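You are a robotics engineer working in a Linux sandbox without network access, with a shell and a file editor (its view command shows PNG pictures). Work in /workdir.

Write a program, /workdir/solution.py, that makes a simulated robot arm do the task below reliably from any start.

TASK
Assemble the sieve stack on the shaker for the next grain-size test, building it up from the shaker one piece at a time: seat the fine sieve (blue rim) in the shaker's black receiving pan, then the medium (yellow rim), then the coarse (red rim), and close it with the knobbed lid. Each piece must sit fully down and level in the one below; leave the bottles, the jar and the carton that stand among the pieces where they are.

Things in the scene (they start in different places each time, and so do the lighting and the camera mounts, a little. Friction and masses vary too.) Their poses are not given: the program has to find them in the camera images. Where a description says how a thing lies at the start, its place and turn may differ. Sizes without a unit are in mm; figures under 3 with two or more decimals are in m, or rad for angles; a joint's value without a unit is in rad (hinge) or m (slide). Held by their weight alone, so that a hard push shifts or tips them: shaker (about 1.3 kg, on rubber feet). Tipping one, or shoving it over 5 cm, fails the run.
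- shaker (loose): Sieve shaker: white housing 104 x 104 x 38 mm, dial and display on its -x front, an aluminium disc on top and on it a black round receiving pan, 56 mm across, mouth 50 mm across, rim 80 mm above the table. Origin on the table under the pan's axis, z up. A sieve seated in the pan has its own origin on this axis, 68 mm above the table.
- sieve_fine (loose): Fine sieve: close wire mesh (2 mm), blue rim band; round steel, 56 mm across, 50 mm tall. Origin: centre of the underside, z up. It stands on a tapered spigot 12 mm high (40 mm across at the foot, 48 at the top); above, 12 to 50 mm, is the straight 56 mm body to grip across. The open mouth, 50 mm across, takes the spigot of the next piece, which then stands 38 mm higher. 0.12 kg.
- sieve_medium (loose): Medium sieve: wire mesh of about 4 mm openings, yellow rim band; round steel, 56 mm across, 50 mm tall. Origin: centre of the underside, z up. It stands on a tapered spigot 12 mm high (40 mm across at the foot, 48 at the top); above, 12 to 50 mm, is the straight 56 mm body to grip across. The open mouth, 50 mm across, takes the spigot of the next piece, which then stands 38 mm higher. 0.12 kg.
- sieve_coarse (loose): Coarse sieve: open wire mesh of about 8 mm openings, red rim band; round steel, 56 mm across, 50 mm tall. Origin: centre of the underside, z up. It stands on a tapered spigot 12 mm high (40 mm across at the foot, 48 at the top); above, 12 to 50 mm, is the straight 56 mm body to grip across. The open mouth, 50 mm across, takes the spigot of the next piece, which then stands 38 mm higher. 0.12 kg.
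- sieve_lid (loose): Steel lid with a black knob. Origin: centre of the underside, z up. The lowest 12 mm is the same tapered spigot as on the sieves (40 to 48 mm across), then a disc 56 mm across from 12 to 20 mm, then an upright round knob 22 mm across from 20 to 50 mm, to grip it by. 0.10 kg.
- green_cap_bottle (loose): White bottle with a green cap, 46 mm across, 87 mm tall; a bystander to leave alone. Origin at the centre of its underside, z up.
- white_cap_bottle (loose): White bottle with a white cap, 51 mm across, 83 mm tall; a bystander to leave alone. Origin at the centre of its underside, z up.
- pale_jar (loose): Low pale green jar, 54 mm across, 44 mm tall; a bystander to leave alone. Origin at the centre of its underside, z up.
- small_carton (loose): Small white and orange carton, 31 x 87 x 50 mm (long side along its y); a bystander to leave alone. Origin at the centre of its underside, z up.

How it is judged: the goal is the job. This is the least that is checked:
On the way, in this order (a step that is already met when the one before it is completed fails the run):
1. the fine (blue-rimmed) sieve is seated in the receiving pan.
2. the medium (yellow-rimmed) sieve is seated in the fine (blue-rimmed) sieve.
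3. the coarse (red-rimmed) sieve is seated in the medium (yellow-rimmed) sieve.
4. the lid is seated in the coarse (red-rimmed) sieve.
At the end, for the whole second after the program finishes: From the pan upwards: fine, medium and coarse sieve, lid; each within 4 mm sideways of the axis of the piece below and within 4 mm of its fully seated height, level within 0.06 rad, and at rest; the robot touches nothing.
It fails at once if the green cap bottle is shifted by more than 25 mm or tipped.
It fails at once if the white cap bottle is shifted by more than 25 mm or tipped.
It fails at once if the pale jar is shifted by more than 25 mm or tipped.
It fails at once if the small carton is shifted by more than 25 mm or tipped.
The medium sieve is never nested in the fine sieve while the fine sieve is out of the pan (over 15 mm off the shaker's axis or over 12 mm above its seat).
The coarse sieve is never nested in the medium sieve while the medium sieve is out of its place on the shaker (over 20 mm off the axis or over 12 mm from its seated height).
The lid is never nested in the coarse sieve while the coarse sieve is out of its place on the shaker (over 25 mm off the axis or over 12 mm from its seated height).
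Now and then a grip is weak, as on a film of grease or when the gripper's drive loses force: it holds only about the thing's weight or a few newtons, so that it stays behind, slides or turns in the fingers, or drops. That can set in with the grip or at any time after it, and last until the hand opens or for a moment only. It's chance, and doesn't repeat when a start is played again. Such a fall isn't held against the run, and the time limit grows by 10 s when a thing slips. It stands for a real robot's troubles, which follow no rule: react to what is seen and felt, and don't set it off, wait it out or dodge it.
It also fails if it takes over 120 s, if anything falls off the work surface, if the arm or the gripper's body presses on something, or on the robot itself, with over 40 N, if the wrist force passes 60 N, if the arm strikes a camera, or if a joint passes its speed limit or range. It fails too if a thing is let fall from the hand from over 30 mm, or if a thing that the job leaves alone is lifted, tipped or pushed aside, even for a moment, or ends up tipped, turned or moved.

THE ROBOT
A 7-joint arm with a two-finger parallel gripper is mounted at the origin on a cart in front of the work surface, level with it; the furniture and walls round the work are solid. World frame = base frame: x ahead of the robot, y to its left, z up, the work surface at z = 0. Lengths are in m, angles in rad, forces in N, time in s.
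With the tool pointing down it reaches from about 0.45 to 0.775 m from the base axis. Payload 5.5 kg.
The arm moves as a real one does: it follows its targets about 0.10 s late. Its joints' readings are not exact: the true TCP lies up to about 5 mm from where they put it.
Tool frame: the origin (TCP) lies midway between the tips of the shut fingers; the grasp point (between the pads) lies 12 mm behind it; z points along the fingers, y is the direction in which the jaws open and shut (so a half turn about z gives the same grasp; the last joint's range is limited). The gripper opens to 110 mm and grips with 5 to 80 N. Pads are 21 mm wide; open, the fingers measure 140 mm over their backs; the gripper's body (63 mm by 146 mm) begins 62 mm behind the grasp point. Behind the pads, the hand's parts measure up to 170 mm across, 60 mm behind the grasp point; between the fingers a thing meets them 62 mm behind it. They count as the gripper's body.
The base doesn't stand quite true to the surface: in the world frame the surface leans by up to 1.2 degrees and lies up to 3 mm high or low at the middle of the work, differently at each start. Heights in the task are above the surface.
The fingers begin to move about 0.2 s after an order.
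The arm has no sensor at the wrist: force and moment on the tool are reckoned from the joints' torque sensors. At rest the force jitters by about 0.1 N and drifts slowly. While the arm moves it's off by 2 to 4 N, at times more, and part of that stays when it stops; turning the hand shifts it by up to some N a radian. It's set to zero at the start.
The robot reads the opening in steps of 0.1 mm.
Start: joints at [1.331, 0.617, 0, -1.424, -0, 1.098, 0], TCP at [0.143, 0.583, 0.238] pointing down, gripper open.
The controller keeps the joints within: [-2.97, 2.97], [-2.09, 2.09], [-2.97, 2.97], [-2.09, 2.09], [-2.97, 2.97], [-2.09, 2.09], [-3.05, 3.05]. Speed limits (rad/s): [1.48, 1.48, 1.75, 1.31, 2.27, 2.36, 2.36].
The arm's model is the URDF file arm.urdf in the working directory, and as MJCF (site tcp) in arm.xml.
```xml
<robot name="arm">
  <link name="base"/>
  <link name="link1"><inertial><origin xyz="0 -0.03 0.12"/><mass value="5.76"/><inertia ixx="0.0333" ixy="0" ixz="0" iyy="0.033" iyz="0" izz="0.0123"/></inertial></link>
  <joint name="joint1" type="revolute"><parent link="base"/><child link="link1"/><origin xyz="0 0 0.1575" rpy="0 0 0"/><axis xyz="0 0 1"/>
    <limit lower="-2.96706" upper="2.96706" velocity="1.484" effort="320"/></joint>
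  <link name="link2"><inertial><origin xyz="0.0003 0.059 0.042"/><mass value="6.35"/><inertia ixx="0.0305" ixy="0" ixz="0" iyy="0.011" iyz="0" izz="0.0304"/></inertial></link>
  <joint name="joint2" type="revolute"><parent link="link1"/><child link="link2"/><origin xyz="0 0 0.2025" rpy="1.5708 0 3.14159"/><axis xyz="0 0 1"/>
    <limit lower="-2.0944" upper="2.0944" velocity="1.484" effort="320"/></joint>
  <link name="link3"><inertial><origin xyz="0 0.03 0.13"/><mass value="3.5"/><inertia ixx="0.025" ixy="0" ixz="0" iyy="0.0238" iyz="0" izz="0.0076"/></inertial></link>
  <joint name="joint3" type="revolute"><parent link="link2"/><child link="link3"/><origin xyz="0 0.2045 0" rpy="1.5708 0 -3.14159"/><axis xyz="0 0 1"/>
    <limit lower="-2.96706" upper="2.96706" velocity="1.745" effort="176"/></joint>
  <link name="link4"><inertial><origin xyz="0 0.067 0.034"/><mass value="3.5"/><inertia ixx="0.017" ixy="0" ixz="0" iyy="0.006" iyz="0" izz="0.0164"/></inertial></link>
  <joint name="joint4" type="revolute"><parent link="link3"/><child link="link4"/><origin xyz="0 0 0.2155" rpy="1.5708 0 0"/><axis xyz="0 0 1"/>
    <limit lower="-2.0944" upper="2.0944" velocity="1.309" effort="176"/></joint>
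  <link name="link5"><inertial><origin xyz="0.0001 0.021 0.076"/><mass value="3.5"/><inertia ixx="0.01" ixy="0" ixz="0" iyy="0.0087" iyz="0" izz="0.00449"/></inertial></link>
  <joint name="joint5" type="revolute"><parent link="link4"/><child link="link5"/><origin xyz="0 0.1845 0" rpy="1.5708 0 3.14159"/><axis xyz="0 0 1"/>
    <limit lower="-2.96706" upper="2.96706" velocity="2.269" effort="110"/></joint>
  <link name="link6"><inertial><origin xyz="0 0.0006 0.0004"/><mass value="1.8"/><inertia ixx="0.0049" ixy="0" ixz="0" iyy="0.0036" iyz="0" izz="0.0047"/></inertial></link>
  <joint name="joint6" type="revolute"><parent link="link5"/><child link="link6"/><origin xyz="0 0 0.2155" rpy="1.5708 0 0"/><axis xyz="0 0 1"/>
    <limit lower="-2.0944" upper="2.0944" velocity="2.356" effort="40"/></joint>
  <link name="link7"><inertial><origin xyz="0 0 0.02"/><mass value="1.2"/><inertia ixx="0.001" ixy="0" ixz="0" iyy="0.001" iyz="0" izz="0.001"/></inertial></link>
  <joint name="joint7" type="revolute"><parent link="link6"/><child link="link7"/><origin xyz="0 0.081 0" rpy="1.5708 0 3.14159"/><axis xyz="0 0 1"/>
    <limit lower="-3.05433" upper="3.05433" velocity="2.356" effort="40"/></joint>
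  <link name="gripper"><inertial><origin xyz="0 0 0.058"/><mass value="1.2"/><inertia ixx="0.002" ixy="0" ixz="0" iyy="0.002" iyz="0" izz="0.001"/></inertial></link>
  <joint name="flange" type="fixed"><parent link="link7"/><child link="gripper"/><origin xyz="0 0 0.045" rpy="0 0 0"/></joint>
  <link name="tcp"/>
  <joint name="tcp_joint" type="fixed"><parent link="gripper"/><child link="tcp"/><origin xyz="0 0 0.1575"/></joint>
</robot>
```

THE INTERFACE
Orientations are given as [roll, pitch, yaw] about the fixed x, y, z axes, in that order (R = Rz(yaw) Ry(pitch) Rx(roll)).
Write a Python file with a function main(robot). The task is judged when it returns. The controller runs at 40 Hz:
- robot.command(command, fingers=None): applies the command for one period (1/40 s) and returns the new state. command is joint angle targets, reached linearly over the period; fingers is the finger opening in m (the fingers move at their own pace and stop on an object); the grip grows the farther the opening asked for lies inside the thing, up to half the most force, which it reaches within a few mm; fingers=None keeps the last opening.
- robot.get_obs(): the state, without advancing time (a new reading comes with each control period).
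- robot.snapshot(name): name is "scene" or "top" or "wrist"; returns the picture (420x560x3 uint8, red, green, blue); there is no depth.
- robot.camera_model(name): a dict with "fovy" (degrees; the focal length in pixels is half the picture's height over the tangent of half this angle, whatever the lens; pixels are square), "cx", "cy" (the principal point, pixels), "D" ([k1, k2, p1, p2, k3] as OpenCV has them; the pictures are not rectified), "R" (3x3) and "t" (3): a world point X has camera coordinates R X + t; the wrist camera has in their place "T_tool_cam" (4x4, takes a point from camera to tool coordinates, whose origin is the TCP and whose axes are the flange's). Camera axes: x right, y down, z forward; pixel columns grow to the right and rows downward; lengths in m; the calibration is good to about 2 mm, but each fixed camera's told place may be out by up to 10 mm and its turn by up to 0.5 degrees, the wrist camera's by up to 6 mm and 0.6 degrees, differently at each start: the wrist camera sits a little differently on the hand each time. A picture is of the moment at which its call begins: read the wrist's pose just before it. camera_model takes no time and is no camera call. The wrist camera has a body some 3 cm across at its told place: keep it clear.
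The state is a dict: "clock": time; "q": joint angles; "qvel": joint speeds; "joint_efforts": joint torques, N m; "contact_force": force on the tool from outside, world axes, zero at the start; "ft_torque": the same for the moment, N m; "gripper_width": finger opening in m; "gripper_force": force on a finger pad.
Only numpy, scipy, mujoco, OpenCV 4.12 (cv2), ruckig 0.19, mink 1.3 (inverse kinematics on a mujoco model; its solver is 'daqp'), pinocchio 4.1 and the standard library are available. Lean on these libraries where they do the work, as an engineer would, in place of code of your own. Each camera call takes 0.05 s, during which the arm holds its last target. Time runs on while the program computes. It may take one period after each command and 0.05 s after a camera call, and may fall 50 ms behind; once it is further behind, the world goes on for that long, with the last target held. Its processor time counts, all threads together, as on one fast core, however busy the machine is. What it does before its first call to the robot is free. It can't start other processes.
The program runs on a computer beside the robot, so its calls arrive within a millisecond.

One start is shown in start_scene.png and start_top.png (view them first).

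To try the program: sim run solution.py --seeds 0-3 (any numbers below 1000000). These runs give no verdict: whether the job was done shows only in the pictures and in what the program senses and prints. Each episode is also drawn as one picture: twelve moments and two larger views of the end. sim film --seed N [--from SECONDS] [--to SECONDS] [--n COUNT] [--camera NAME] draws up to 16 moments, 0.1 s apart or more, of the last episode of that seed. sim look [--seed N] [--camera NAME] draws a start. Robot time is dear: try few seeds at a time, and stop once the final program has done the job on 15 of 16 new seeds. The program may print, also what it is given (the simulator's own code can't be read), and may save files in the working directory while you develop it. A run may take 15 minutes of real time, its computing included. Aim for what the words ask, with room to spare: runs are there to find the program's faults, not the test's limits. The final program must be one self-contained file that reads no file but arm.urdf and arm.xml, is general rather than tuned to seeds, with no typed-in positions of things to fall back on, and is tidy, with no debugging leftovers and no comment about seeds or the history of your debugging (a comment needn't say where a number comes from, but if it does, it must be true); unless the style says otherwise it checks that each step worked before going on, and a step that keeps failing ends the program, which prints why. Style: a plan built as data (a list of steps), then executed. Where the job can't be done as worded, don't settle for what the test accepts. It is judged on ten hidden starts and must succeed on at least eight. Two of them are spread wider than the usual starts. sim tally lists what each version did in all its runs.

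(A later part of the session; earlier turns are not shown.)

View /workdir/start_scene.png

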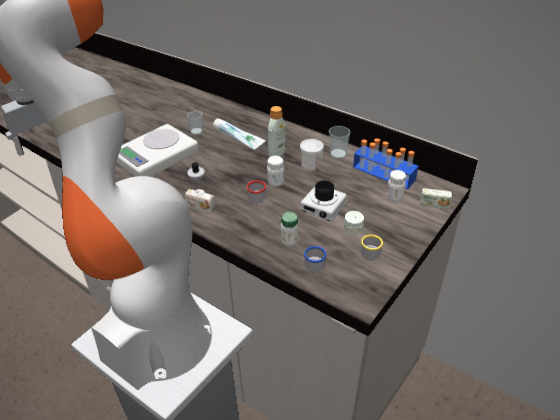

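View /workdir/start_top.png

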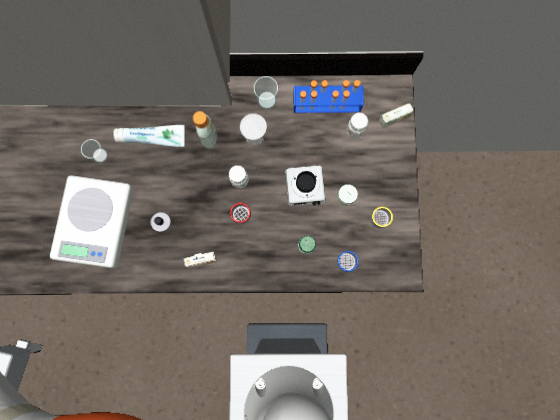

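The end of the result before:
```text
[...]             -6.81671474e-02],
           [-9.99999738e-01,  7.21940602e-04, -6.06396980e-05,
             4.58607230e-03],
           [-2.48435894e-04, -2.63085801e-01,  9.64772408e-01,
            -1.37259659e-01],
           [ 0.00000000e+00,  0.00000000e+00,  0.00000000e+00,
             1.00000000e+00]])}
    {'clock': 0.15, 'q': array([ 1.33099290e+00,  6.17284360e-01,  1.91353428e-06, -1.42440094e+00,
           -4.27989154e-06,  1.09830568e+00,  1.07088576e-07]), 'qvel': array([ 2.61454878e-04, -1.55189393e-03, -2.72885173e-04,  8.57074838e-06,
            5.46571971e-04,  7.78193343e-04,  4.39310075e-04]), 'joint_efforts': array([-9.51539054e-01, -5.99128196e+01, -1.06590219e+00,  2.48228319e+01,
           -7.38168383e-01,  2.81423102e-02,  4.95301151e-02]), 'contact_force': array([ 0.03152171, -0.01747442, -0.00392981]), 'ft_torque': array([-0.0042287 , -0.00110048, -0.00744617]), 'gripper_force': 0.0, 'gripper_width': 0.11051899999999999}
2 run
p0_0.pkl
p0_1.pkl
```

```bash
cd /workdir; mkdir -p dev/tops; for s in $(seq 4 27); do f=$(sim look --seed $s --camera top | awk '{print $2}'); mv $f dev/tops/$s.png; done
python3 -c "
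import cv2,numpy as np
ims=[cv2.imread(f'dev/tops/{s}.png')[70:310,100:450] for s in range(4,28)]
cv2.imwrite('dev/m.png',np.vstack([np.hstack(ims[i*4:i*4+4]) for i in range(6)]))"
```

View /workdir/dev/m.png

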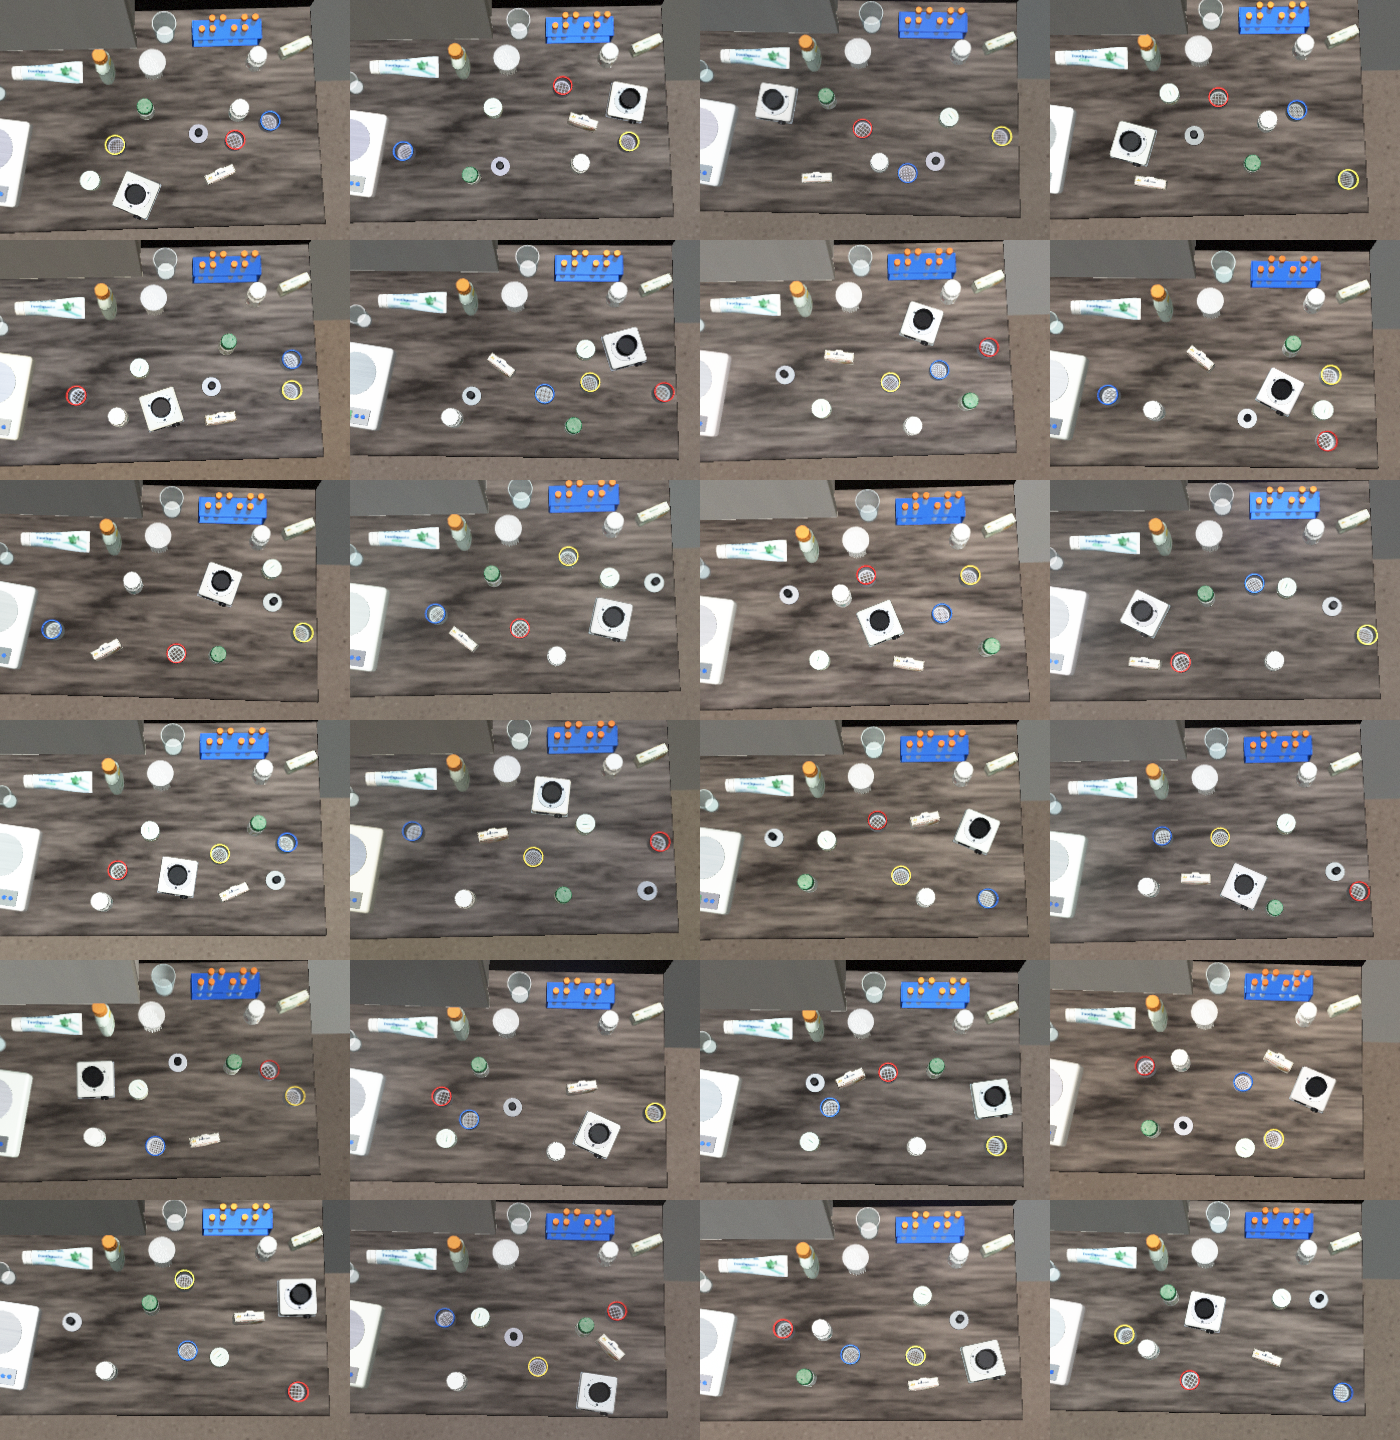

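```bash
cd /workdir; cat > dev/arm_part.py <<'E'
import numpy as np, mujoco, mink, cv2
from ruckig import InputParameter, Ruckig, Trajectory
from scipy.interpolate import CubicSpline
from scipy.spatial.transform import Rotation
DT=1/40
SPEED=np.array([1.48,1.48,1.75,1.31,2.27,2.36,2.36])
class Kin:
    def __init__(s):
        s.model=mujoco.MjModel.from_xml_path("arm.xml")
        s.cfg=mink.Configuration(s.model)
        s.task=mink.FrameTask("tcp","site",position_cost=1.0,orientation_cost=0.3,lm_damping=1e-3)
        s.post=mink.PostureTask(s.model,cost=np.array([0,0,0.02,0,0,0,0]))
        s.post.set_target(np.zeros(7))
    def fk(s,q):
        s.cfg.update(q); return s.cfg.get_transform_frame_to_world("tcp","site").as_matrix()
    def ik(s,T,q):
        s.cfg.update(q); s.task.set_target(mink.SE3.from_matrix(T))
        for i in range(30):
            v=mink.solve_ik(s.cfg,[s.task,s.post],1.0,"daqp",damping=1e-6)
            s.cfg.integrate_inplace(v,1.0)
            if np.abs(v).max()<1e-5: break
        e=s.task.compute_error(s.cfg)
        assert np.abs(e).max()<2e-3,e
        return s.cfg.q.copy()
def pose(p):
    T=np.eye(4); T[:3,3]=p[:3]
    T[:3,:3]=(Rotation.from_rotvec([p[4],p[5],0])*Rotation.from_euler("z",p[3])).as_matrix()@np.diag([-1,1,-1.])
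    return T
class Arm:
    def __init__(s,robot,kin):
        s.r=robot;s.k=kin;s.obs=robot.get_obs();s.q=s.obs["q"].copy()
        T=kin.fk(s.q); s.p=np.array([*T[:3,3],np.arctan2(-T[1,0],-T[0,0]),0,0]); s.log=[]
    def step(s,f=None):
        s.obs=s.r.command(s.q,f); s.log.append((s.q.copy(),s.obs))
    def hold(s,t,f=None):
        for i in range(round(t/DT)): s.step(f)
    def move(s,p,v=0.35,a=1.0):
        p=np.array(list(p)+[0]*(6-len(p)),float); d=p-s.p
        L=max(np.linalg.norm(d[:3]),0.1*np.linalg.norm(d[3:]),1e-4)
        u=np.linspace(0,1,int(L/0.02)+3); qs=[s.q]
        for x in u[1:]: qs.append(s.k.ik(pose(s.p+x*d),qs[-1]))
        sp=CubicSpline(u,qs); g=(np.abs(sp(u,1))/SPEED).max()+1e-9
        i=InputParameter(1); i.current_position=[0];i.target_position=[1]
        i.max_velocity=[min(v/L,0.7/g)];i.max_acceleration=[min(a/L,2.5/g)];i.max_jerk=[8*i.max_acceleration[0]]
        tr=Trajectory(1);Ruckig(1).calculate(i,tr)
        for t in np.arange(DT,tr.duration+DT,DT):
            s.q=sp(tr.at_time(min(t,tr.duration))[0][0]); s.step()
        s.p=p
E
cat dev/arm_part.py > dev/probe1.py; cat >> dev/probe1.py <<'E'
import pickle,os
def main(robot):
    k=Kin(); a=Arm(robot,k); d={"views":[]}
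    for n in ("scene","top","wrist"):
        d[n+"_m"]=robot.camera_model(n); d[n]=robot.snapshot(n)
    def snap():
        a.hold(0.35); o=robot.get_obs(); d["views"].append((o["q"],k.fk(o["q"]),robot.snapshot("wrist")))
        print(o["clock"],np.round(o["q"],3),np.round((k.fk(o["q"])[:3,3]-a.p[:3])*1e3,2),o["contact_force"].round(1))
    for p in [(.52,.25,.22,0),(.55,.1,.22,0),(.55,-.05,.22,0),(.55,-.2,.22,0),(.58,-.15,.22,-1.57),(.58,0,.22,-1.57),(.58,0.0,.22,1.57),(.56,0.15,.22,1.57),(.56,0.15,.22,3.0),(.58,-0.1,.22,2.8)]:
        a.move(p); snap()
    a.move((.58,0,.22,0))
    if not os.path.exists("/workdir/dev/data/p1_0.pkl"):
        a.move((.6,-0.1,.35,0,0,-0.9)); a.move((.68,-0.15,.55,0,0,-1.6)); snap()
        a.move((.6,0.0,.55,0.0,0.9,-1.3)); snap()
    d["log"]=a.log
    n=len([f for f in os.listdir("/workdir/dev/data") if f.startswith("p1")])
    pickle.dump(d,open(f"/workdir/dev/data/p1_{n}.pkl","wb"))
E
sim run dev/probe1.py --seeds 1; ls pics
```

```text
seed 1: ran (29.3 s)
  peaks (forces smoothed over 0.04 s; joint_speed as a share of its limit): {'wrist_N': 2.39, 'joint_speed': 0.7}
  printed:
    2.425 [ 0.448  0.59   0.    -1.52  -0.     1.031  0.448] [ 0. -0.  0.] [-5.3  1.  -0.3]
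    3.75 [ 0.18   0.554  0.    -1.581 -0.     1.007  0.18 ] [ 0. -0.  0.] [-5.4  1.9  0.1]
    5.075 [-0.091  0.54   0.    -1.603 -0.     0.998 -0.091] [ 0. -0. -0.] [-5.3  1.5  0.4]
    6.4 [-0.349  0.607 -0.    -1.491 -0.     1.043 -0.349] [-0.01 -0.   -0.01] [-6.2  1.4  0.1]
    8.225 [-0.253  0.636  0.    -1.442 -0.     1.063  1.317] [ 0.  0. -0.] [-4.8  6.1  0.9]
    9.55 [ 0.     0.596 -0.    -1.509 -0.     1.036  1.57 ] [-0.02  0.   -0.01] [-5.4  6.2  0.6]
    12.275 [ 0.     0.596 -0.    -1.509  0.     1.036 -1.57 ] [-0.01  0.   -0.01] [ 1.3 -0.2 -0.6]
    13.6 [ 0.262  0.596 -0.    -1.51  -0.     1.035 -1.308] [ 0. -0.  0.] [1.2 1.4 0.7]
    15.275 [ 0.262  0.596 -0.    -1.51  -0.     1.035 -2.738] [-0.   -0.   -0.01] [0.5 7.4 0. ]
    16.875 [-0.171  0.614 -0.    -1.48   0.     1.048 -2.971] [-0.01 -0.   -0.01] [0.9 7.  0.4]
    26.2 [-0.362  0.228  0.    -1.947  2.575  0.719 -2.684] [ 0.    0.02 -0.  ] [-4.8  1.7 -6.6]
    27.95 [-0.414  0.171 -0.    -2.003  1.915  1.132 -1.649] [ 0.   -0.   -0.01] [-4.4  1.1 -7.4]
seed 1 drawn, picture: /workdir/pics/film_3_1.png
1 run
film_3_1.png
look_1.png
look_2.png
look_3.png
look_4.png
look_5.png
```

```bash
cd /workdir; python3 -c "
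import cv2,numpy as np,pickle
d=pickle.load(open('dev/data/p1_0.pkl','rb'))
ims=[v[2][...,::-1] for v in d['views']]
cv2.imwrite('dev/m.png',np.vstack([np.hstack(ims[i*3:i*3+3]) for i in range(4)]))"
```

View /workdir/dev/m.png

View /workdir/pics/film_3_1.png

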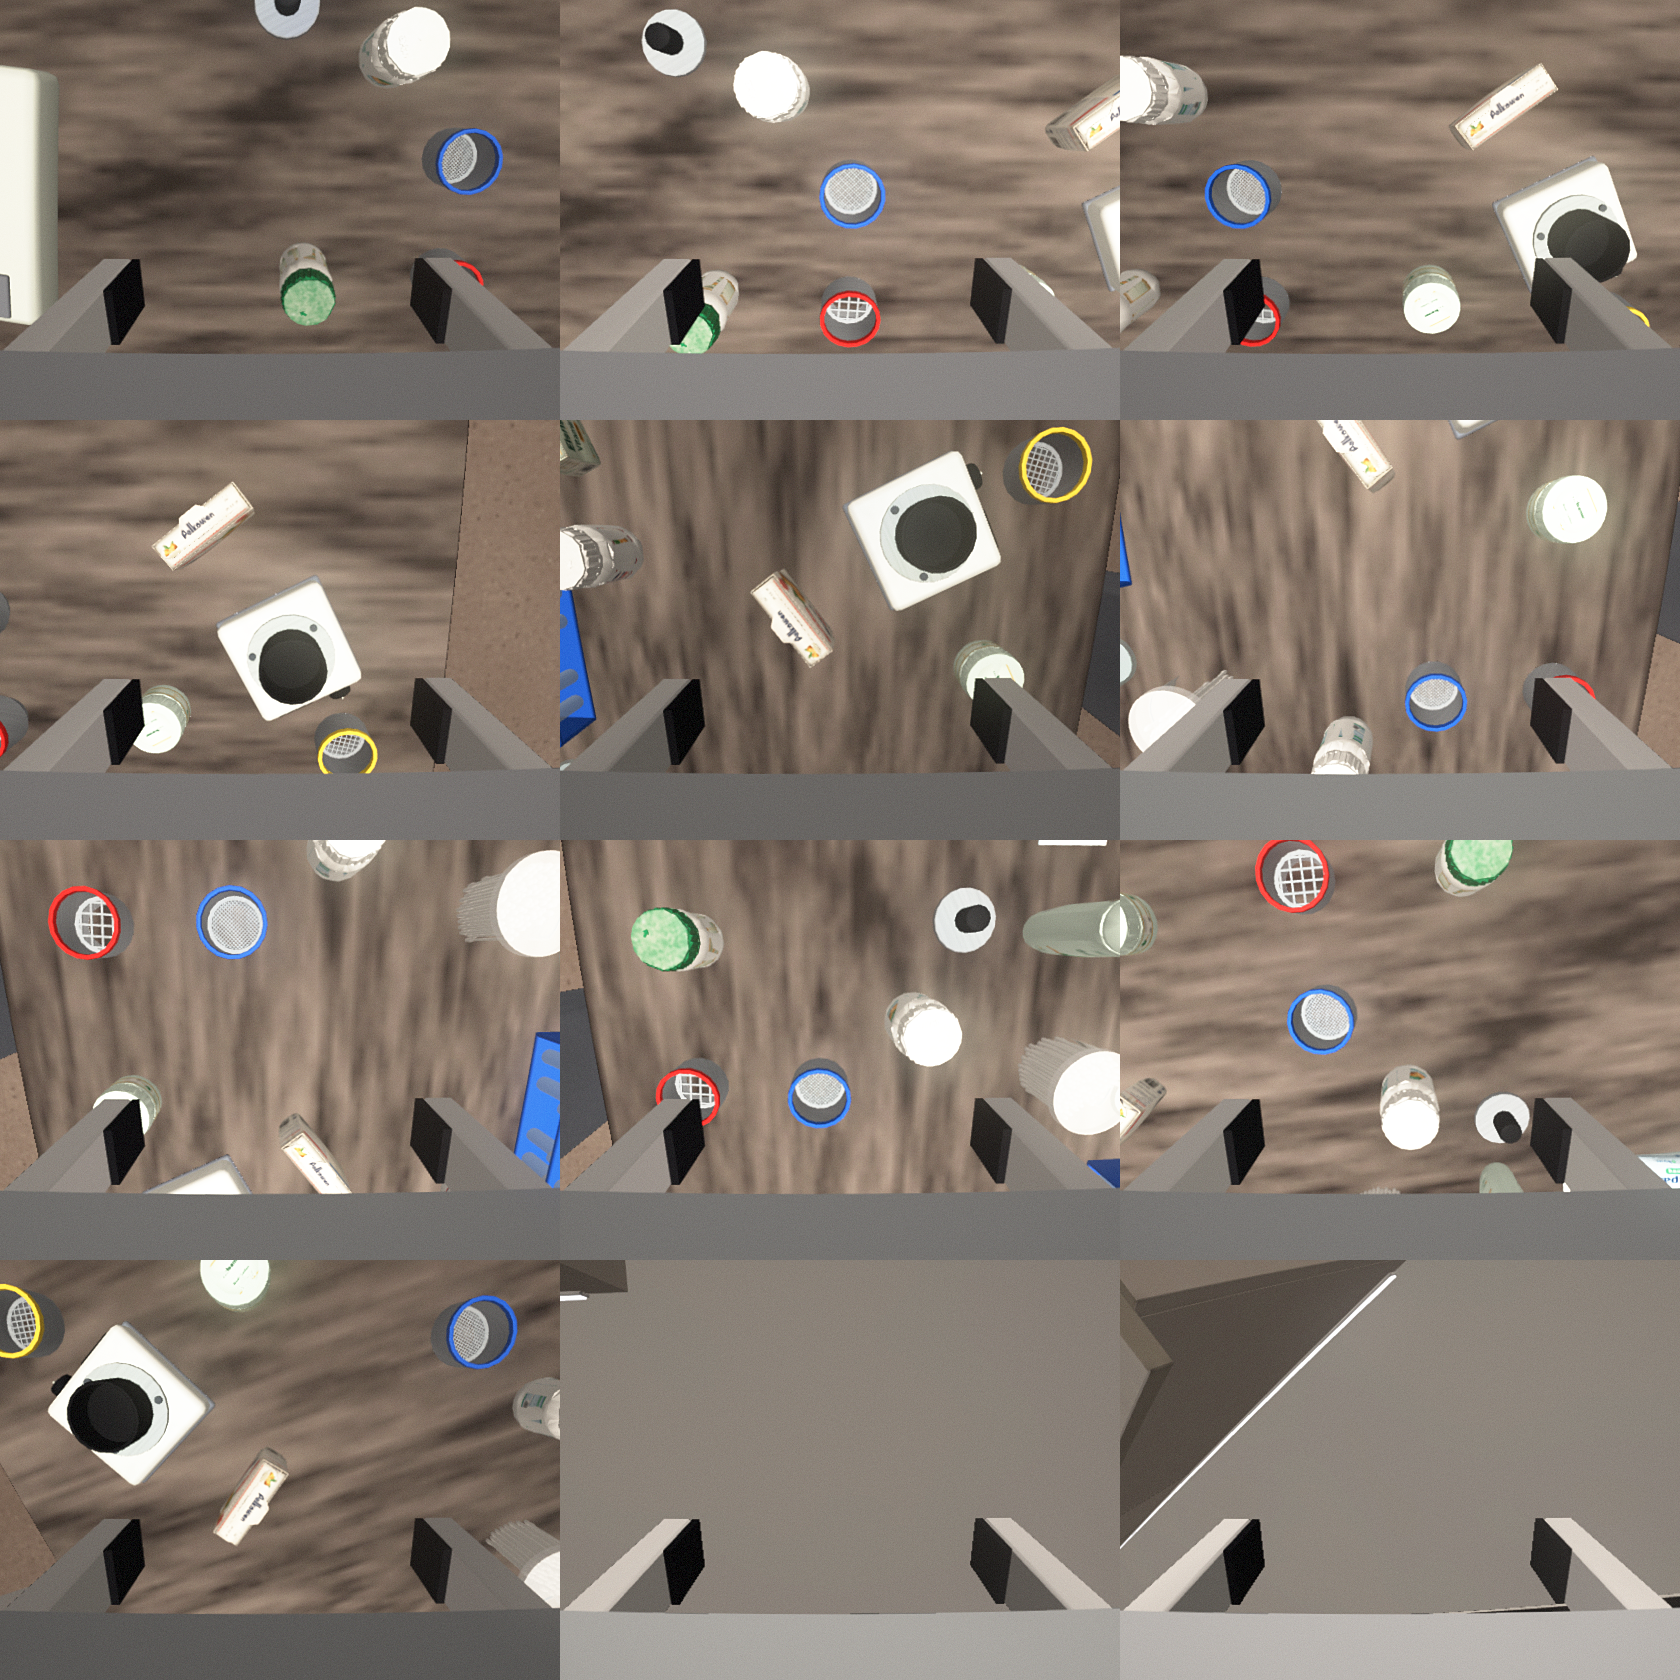

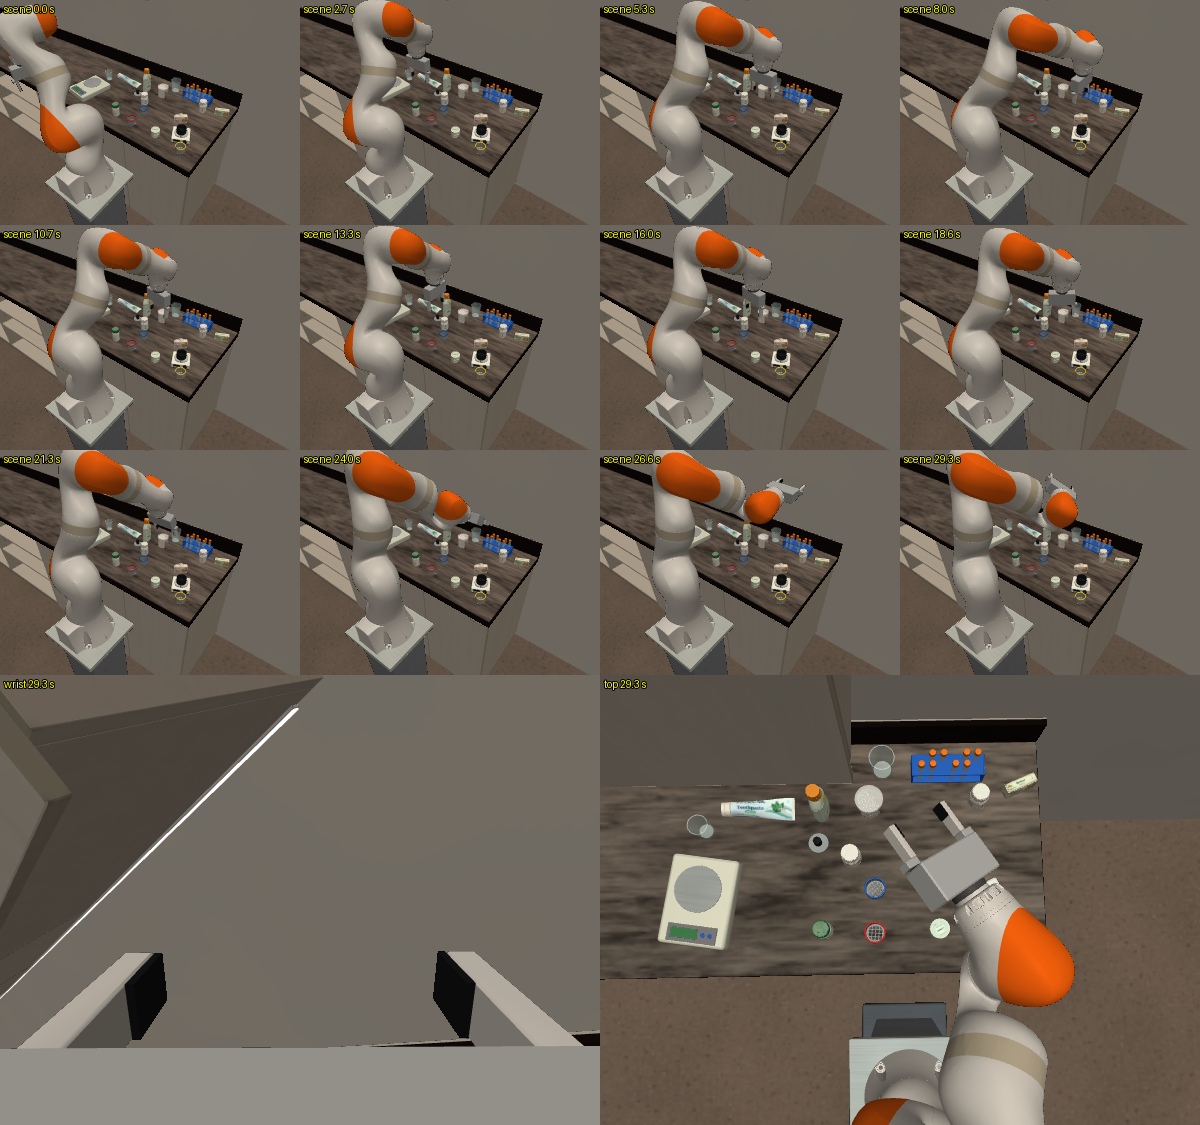

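```bash
cd /workdir; cat > dev/t1.py <<'E'
import cv2,numpy as np,pickle
d=pickle.load(open('dev/data/p1_0.pkl','rb'))
def cam(m,T=None):
    f=210/np.tan(np.radians(m['fovy'])/2);K=np.array([[f,0,m['cx']],[0,f,m['cy']],[0,0,1]])
    if T is None: W=np.eye(4);W[:3,:3]=m['R'].T;W[:3,3]=-m['R'].T@m['t']
    else: W=T@m['T_tool_cam']
    return K,m['D'],W
def ray(c,p):
    x=cv2.undistortPoints(np.array([[p]],float),c[0],c[1])[0,0]; v=c[2][:3,:3]@[*x,1]; return c[2][:3,3],v/np.linalg.norm(v)
def tri(*r):
    A=sum(np.eye(3)-np.outer(v,v) for o,v in r);b=sum((np.eye(3)-np.outer(v,v))@o for o,v in r);x=np.linalg.solve(A,b)
    return x.round(3),[np.linalg.norm(np.cross(x-o,v)).round(4) for o,v in r]
top=cam(d['top_m']);sc=cam(d['scene_m']);w=lambda i:cam(d['wrist_m'],d['views'][i][1])
print(top[2][:3,3],sc[2][:3,3])
print('cab',tri(ray(top,(236,104)),ray(w(11),(52,102))))
o,v=ray(w(10),(67,31));print(o+v*(0.99-o[0])/v[0])
print('bottle top',tri(ray(top,(200,110)),ray(sc,(281,110))))
print('swabs',tri(ray(top,(252,118)),ray(sc,(317,148))))
print('lid',tri(ray(top,(203,158)),ray(sc,(261,155))))
print('white b',tri(ray(top,(358,112)),ray(sc,(403,180))))
for p in [(423,281),(411,65),(200,287),(131,178),(115,261)]:
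    o,v=ray(top,p);print(p,o-v*o[2]/v[2])
cr=lambda i,x,y:cv2.resize(d['views'][i][2][y:y+150,x:x+150,::-1],None,fx=3,fy=3,interpolation=cv2.INTER_NEAREST)
cv2.imwrite('dev/m.png',np.vstack([np.hstack([cr(4,300,35),cr(9,35,80),cr(3,215,165)]),np.hstack([cr(7,330,10),cr(6,155,10),cr(4,410,0)])]))
E
python3 dev/t1.py
```

View /workdir/dev/m.png

```text
[0.37460506 0.03661302 1.33427008] [-0.40932224 -0.69386691  1.06186223]
cab (array([0.61 , 0.092, 0.678]), [np.float64(0.0083), np.float64(0.0083)])
[0.99       0.09535128 0.71246877]
bottle top (array([0.769, 0.23 , 0.171]), [np.float64(0.0061), np.float64(0.0061)])
swabs (array([0.778, 0.101, 0.073]), [np.float64(0.0082), np.float64(0.0082)])
lid (array([0.672, 0.242, 0.05 ]), [np.float64(0.0079), np.float64(0.0079)])
white b (array([ 0.789, -0.195,  0.073]), [np.float64(0.0082), np.float64(0.0082)])
(423, 281) [ 0.31150525 -0.36741028  0.        ]
(411, 65) [ 0.94619602 -0.36224269  0.        ]
(200, 287) [0.30623273 0.26456636 0.        ]
(131, 178) [0.62251715 0.46302558 0.        ]
(115, 261) [3.84609111e-01 5.04463990e-01 2.22044605e-16]
```

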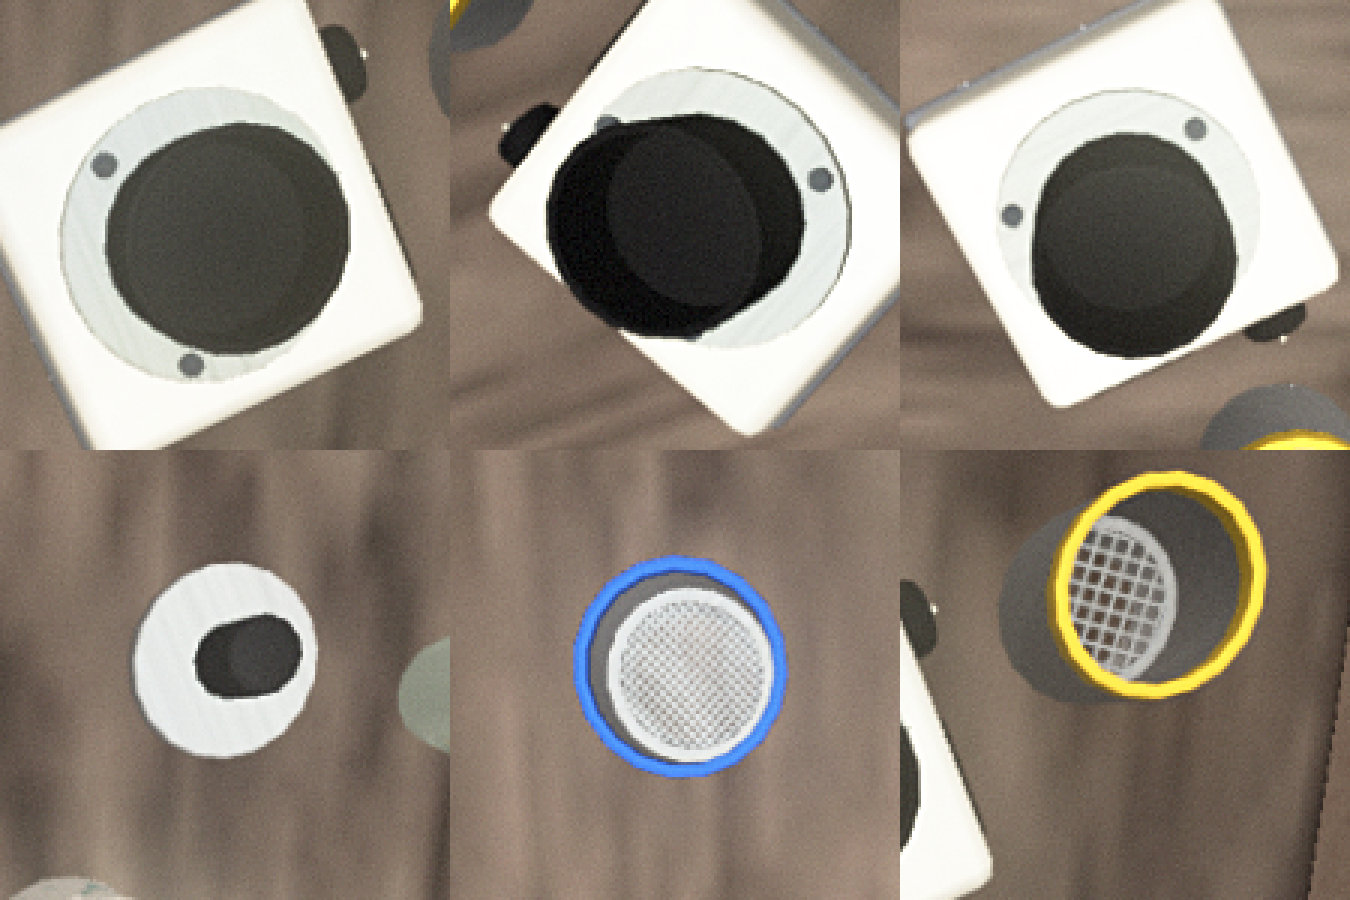

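```bash
cd /workdir; cat dev/arm_part.py > dev/probe2.py; cat >> dev/probe2.py <<'E'
import pickle,os
def main(robot):
    k=Kin(); a=Arm(robot,k); d={"views":[]}
    d["wrist_m"]=robot.camera_model("wrist")
    def snap():
        a.hold(0.15); o=robot.get_obs(); d["views"].append((o["q"],k.fk(o["q"]),robot.snapshot("wrist")))
        print(round(o["clock"],2),np.abs(o["qvel"]).max().round(4),end="; ")
    for y in np.linspace(.34,-.31,6):
        a.move((.50,y,.25,np.pi/2),0.5,1.5); snap()
    for y in np.linspace(-.26,.36,6):
        a.move((.66,y,.25,-np.pi/2),0.5,1.5); snap()
    n=len([f for f in os.listdir("/workdir/dev/data") if f.startswith("p2")])
    pickle.dump(d,open(f"/workdir/dev/data/p2_{n}.pkl","wb"))
E
for s in 1 17 27; do sim run dev/probe2.py --seeds $s; done;  python3 -c "
import cv2,numpy as np,pickle
d=pickle.load(open('dev/data/p2_1.pkl','rb'))
ims=[v[2][...,::-1] for v in d['views']]
cv2.imwrite('dev/m.png',np.vstack([np.hstack(ims[i*3:i*3+3]) for i in range(4)]))"
```

View /workdir/dev/m.png

```text
seed 1: ran (15.0 s)
  peaks (forces smoothed over 0.04 s; joint_speed as a share of its limit): {'wrist_N': 3.58, 'joint_speed': 0.69}
  printed:
    1.48 0.0081; 2.42 0.0046; 3.38 0.0038; 4.33 0.004; 5.28 0.0044; 6.22 0.0034; 8.88 0.0115; 9.8 0.005; 10.72 0.0043; 11.65 0.0053; 12.57 0.0037; 13.65 0.0042; 
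seed 1 drawn, picture: /workdir/pics/film_4_1.png
1 run
seed 17: ran (15.0 s)
  peaks (forces smoothed over 0.04 s; joint_speed as a share of its limit): {'wrist_N': 3.57, 'joint_speed': 0.69}
  printed:
    1.48 0.0063; 2.42 0.0041; 3.38 0.0058; 4.33 0.0054; 5.28 0.0047; 6.22 0.0052; 8.88 0.0106; 9.8 0.0041; 10.72 0.0058; 11.65 0.005; 12.57 0.0041; 13.65 0.005; 
seed 17 drawn, picture: /workdir/pics/film_5_17.png
1 run
seed 27: ran (15.0 s)
  peaks (forces smoothed over 0.04 s; joint_speed as a share of its limit): {'wrist_N': 3.58, 'joint_speed': 0.69}
  printed:
    1.48 0.0081; 2.42 0.0044; 3.38 0.0066; 4.33 0.0039; 5.28 0.0028; 6.22 0.0047; 8.88 0.0117; 9.8 0.0057; 10.72 0.006; 11.65 0.0041; 12.57 0.0052; 13.65 0.0056; 
seed 27 drawn, picture: /workdir/pics/film_6_27.png
1 run
```

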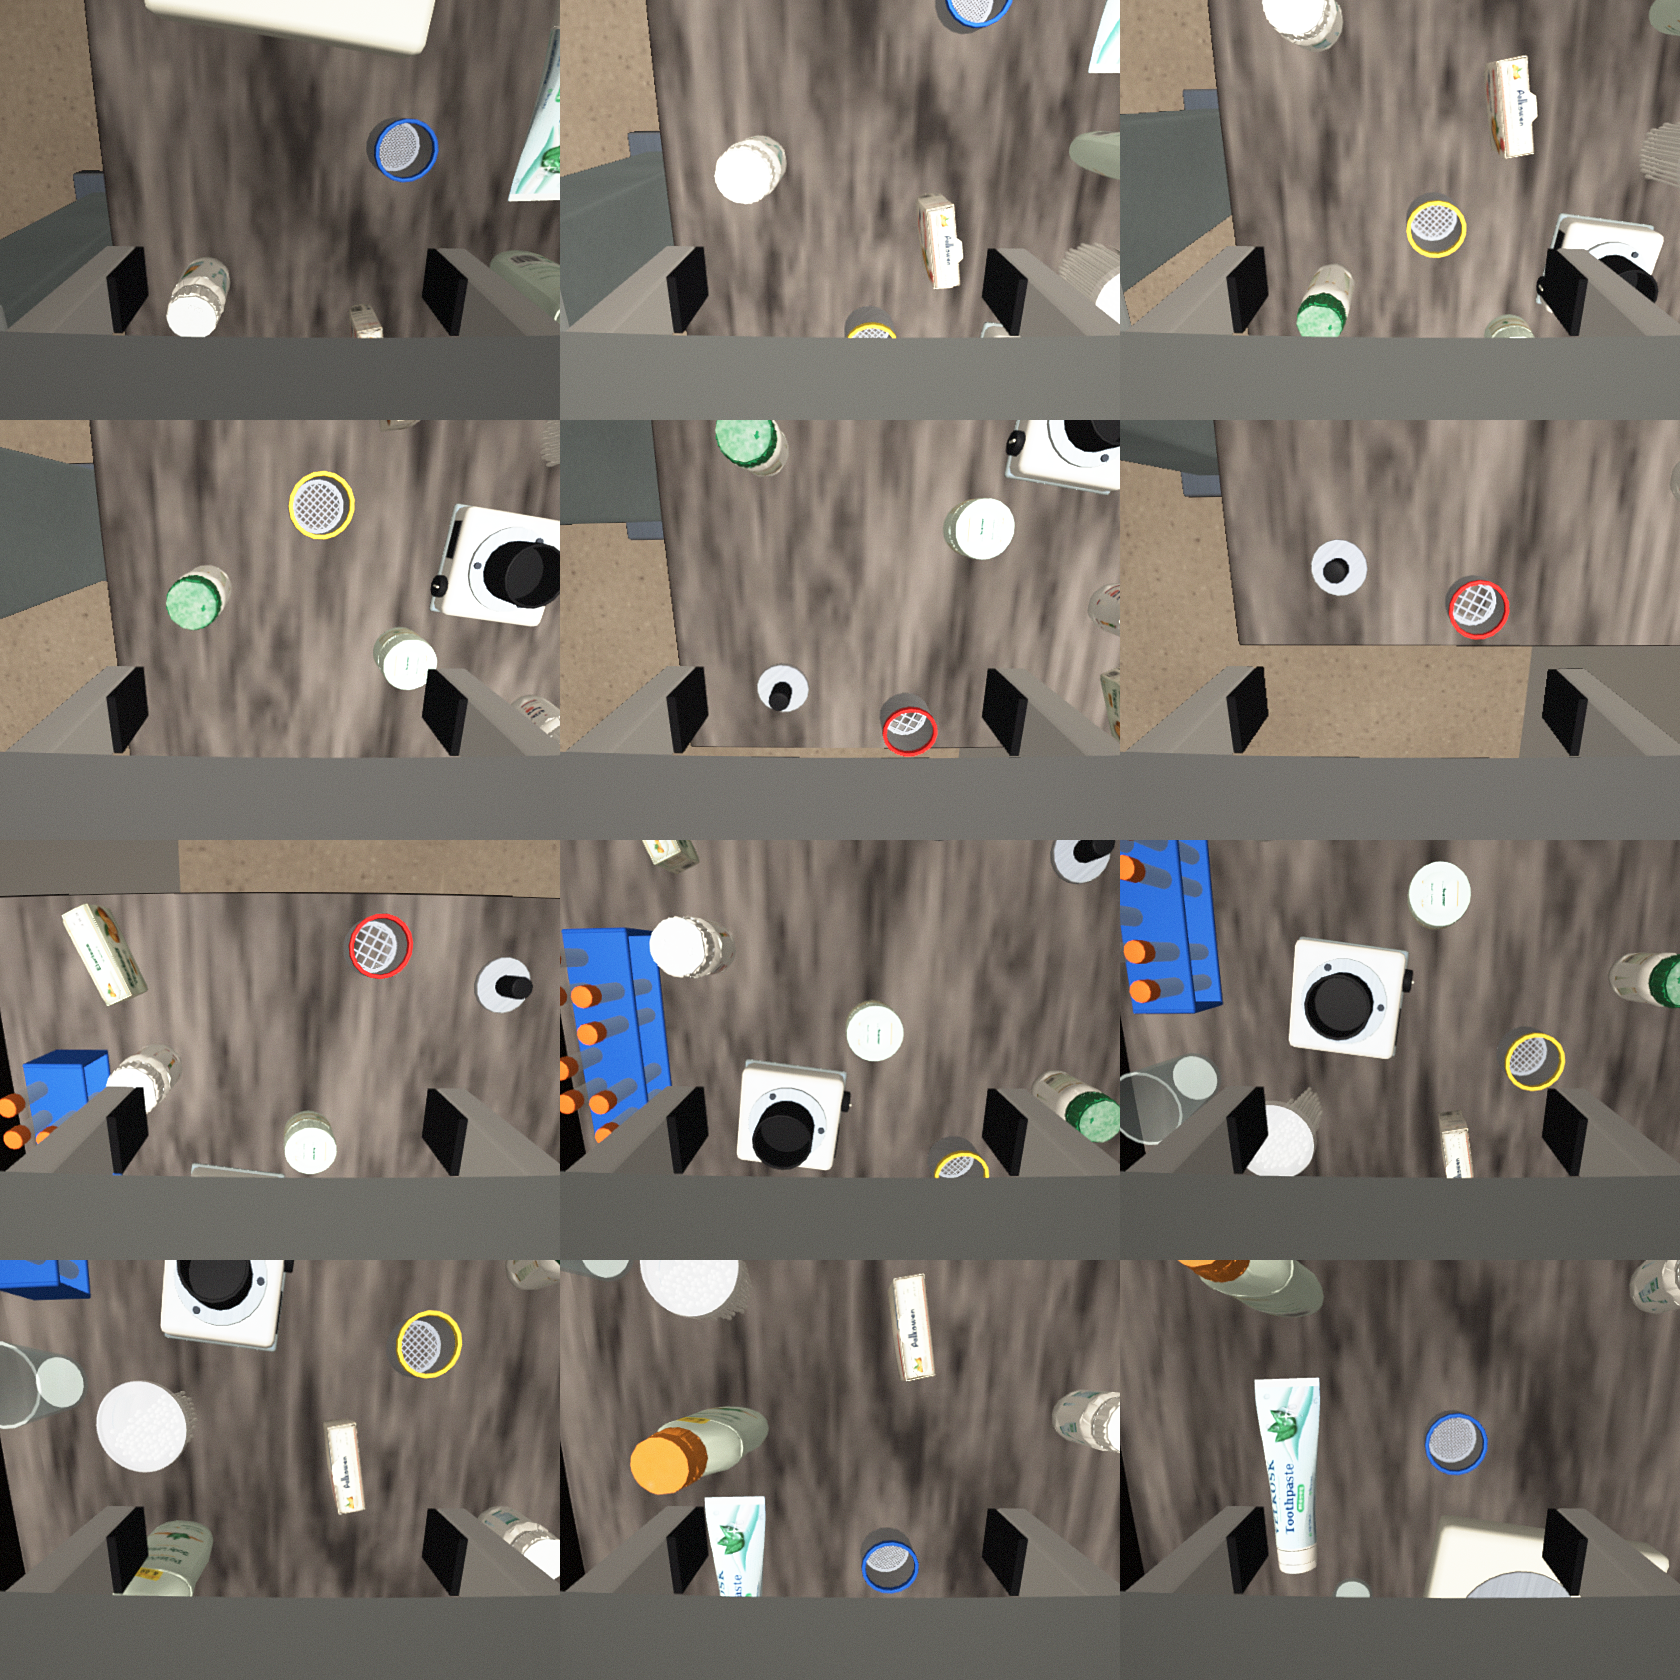

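```bash
cd /workdir; cat > dev/per.py <<'E'
import cv2,numpy as np,pickle,time,sys
from scipy.optimize import least_squares
from scipy.spatial.transform import Rotation
cv2.setNumThreads(1)
SH={"blue":(.028,.047,.05),"yellow":(.028,.047,.05),"red":(.028,.047,.05),"pan":(.028,.044,.08),"knob":(.011,.02,.05)}
def score(im,name):
    f=im.astype(np.float32); r,g,b=cv2.split(f); top=cv2.max(cv2.max(r,g),b)
    if name=="blue": return (b-cv2.max(r,0.8*g))/(top+40)/0.2
    if name=="yellow": return (cv2.min(r,g)-b-1.5*np.abs(r-1.1*g))/(top+40)/0.22
    if name=="red": return (r-cv2.max(g,b)-1.5*np.abs(g-b))/(top+40)/0.3
    return 2-top/(0.85*np.median(top[:240:4,::4]))
def outlines(im,name):
    s=score(im,name)
    n,lab,st,_=cv2.connectedComponentsWithStats((s>1).astype(np.uint8))
    for i in range(1,n):
        x,y,w,h,a=st[i]
        if a<80 or max(w,h)<18 or max(w,h)>260 or min(x,y)<2 or x+w>558 or y+h>418: continue
        sl=np.s_[y-2:y+h+2,x-2:x+w+2]
        own=cv2.dilate((lab[sl]==i).astype(np.uint8),np.ones((3,3)))
        big=cv2.resize(np.where(own,s[sl],np.minimum(s[sl],0.5)),None,fx=4,fy=4)
        c=max(cv2.findContours((big>1).astype(np.uint8),cv2.RETR_EXTERNAL,cv2.CHAIN_APPROX_NONE)[0],key=len)
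        hull=cv2.convexHull(c); m=np.zeros(big.shape,np.uint8); cv2.polylines(m,[hull],True,1,5)
        c=c[:,0]; c=c[m[c[:,1],c[:,0]]>0]; c=c[::max(1,len(c)//60)]
        yield (c+0.5)/4-0.5+[x-2,y-2], hull
def resid(o,dirs,c,sh):
    r,z0,z1=sh; o=o-c; sl=dirs[:,:2]/dirs[:,2:]
    a=o[...,:2]+sl*(z0-o[...,2:]); 
    t=np.clip(-(a*sl).sum(1)/((sl*sl).sum(1)+1e-12),0,z1-z0)
    return np.linalg.norm(a+sl*t[:,None],axis=1)-r
def run(fn):
    d=pickle.load(open(fn,'rb')); m=d['wrist_m']
    f=210/np.tan(np.radians(m['fovy'])/2);K=np.array([[f,0,m['cx']],[0,f,m['cy']],[0,0,1]])
    X=m['T_tool_cam']; obs=[]; t0=time.process_time()
    V=[(T,cv2.undistort(im,K,m['D'])) for q,T,im in d['views'][:12 if 'p2' in fn else 10]]
    for vi,(T,im) in enumerate(V):
        W=T@X
        for name,sh in SH.items():
            for pts,h in outlines(im,name):
                rays=np.c_[pts,np.ones(len(pts))]@np.linalg.inv(K).T; dw=rays@W[:3,:3].T; o=W[:3,3]
                p=o+dw*((sh[1]+sh[2])/2-o[2])/dw[:,2:]
                c=p.mean(0)[:2]
                if not 0.6<np.linalg.norm(p[:,:2]-c,axis=1).mean()/sh[0]<1.8: continue
                s=least_squares(lambda x:1e3*resid(o,dw,np.r_[x[:2]/1e3,0],(sh[0]*x[2],)+sh[1:]),[*c*1e3,1],method='lm')
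                rms=np.sqrt(np.mean(s.fun**2)); ang=np.arctan2(*(p[:,:2]-s.x[:2]/1e3).T); cov=len(set((ang/np.pi*8//1)))/16
                ok=rms<0.6 and abs(s.x[2]-1)<0.1 and cov>0.8
                if rms<1 and abs(s.x[2]-1)<.25: print(vi,name,s.x.round(2),round(rms,2),cov,ok)
                if ok: obs.append((vi,name,rays,s.x[:2]/1e3))
    print('t',time.process_time()-t0)
    names=list(SH); c0={n:np.median([o[3] for o in obs if o[1]==n],0) for n in names}
    obs=[o for o in obs if np.linalg.norm(o[3]-c0[o[1]])<0.025]
    def mount(x):
        M=X.copy();M[:3,3]+=x[:3]/1e3;M[:3,:3]=Rotation.from_rotvec(x[3:6]/1e3).as_matrix()@X[:3,:3];return M
    def F(x,sep=False):
        M=mount(x);out=[]
        for vi,n,rays,_ in obs:
            W=V[vi][0]@M; i=names.index(n); c=x[6+3*i:9+3*i]/1e3; sh=SH[n]
            out.append(1e3*resid(W[:3,3],rays@W[:3,:3].T,c,sh)-x[21+i])
        if sep: return out
        return np.concatenate([o/np.sqrt(len(o))/0.2 for o in out]+[x[:3]/4,x[3:6]/7,x[8:21:3]/8,x[21:]/1])
    x0=np.r_[np.zeros(6),np.concatenate([[*c0[n]*1e3,0] for n in names]),np.zeros(5)]
    s=least_squares(F,x0,method='lm');x=s.x
    print('mount',x[:6].round(2),np.sqrt(np.diag(np.linalg.inv(s.jac.T@s.jac)))[:6].round(2),'bias',x[21:].round(2));print(x[6:21].reshape(5,3).round(1))
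    M=mount(x)
    for vi,n,rays,_ in obs:
        W=V[vi][0]@M;i=names.index(n);c=x[6+3*i:9+3*i]/1e3
        s=least_squares(lambda y:1e3*resid(W[:3,3],rays@W[:3,:3].T,c+np.r_[y[:2],0]/1e3,SH[n])-y[2],[0,0,0.],method='lm');print(vi,n,s.x.round(2),end='; ')
    print('t',time.process_time()-t0)
    return V,K,M
if __name__=="__main__":
    for fn in sys.argv[1:]: run(fn)
E
python3 dev/per.py dev/data/p1_0.pkl dev/data/p2_*.pkl
```

```text
0 blue [542.79  91.94   1.01] 0.25 1.0 True
0 pan [545.94 106.94   0.86] 0.22 0.4375 False
0 pan [418.62 226.68   0.87] 0.59 0.5 False
1 blue [542.82  91.73   1.01] 0.18 1.0 True
1 red [423.14  92.63   1.04] 0.44 1.0 True
1 knob [671.89 245.28   0.88] 0.57 1.0 False
2 blue [542.66  92.33   1.02] 0.26 1.0 True
2 red [423.14  95.27   1.05] 0.69 0.5625 False
2 pan [ 502.76 -208.92    0.96] 0.71 0.8125 False
3 pan [ 503.24 -207.82    0.96] 0.33 1.0 True
4 pan [ 509.87 -211.35    0.96] 0.28 1.0 True
5 blue [549.21  88.7    1.02] 0.23 1.0 True
6 blue [539.33  85.68   1.01] 0.14 1.0 True
6 red [419.97  86.84   1.03] 0.28 1.0 True
7 blue [539.21  85.42   1.01] 0.22 1.0 True
7 red [420.3   85.23   1.03] 0.31 0.8125 True
7 pan [540.87  98.81   0.75] 0.28 0.5 False
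7 knob [667.5  239.83   0.88] 0.35 1.0 False
8 blue [544.83  81.77   1.01] 0.14 1.0 True
8 pan [539.4   89.     0.76] 0.15 0.5625 False
9 blue [544.05  82.13   1.01] 0.21 1.0 True
9 pan [541.26  66.04   0.76] 0.31 0.5625 False
9 pan [ 504.8  -218.74    0.97] 0.49 1.0 True
t 0.9358850799999998
numpy/_core/fromnumeric.py:3860: RuntimeWarning: Mean of empty slice.
  return _methods._mean(a, axis=axis, dtype=dtype,
numpy/_core/_methods.py:144: RuntimeWarning: invalid value encountered in scalar divide
  ret = ret.dtype.type(ret / rcount)
Traceback (most recent call last):
  File "/workdir/dev/per.py", line 70, in <module>
    for fn in sys.argv[1:]: run(fn)
                            ~~~^^^^
  File "/workdir/dev/per.py", line 60, in run
    x0=np.r_[np.zeros(6),np.concatenate([[*c0[n]*1e3,0] for n in names]),np.zeros(5)]
                                         ^^^^^^^^^^^^^^
TypeError: Value after * must be an iterable, not numpy.float64
```

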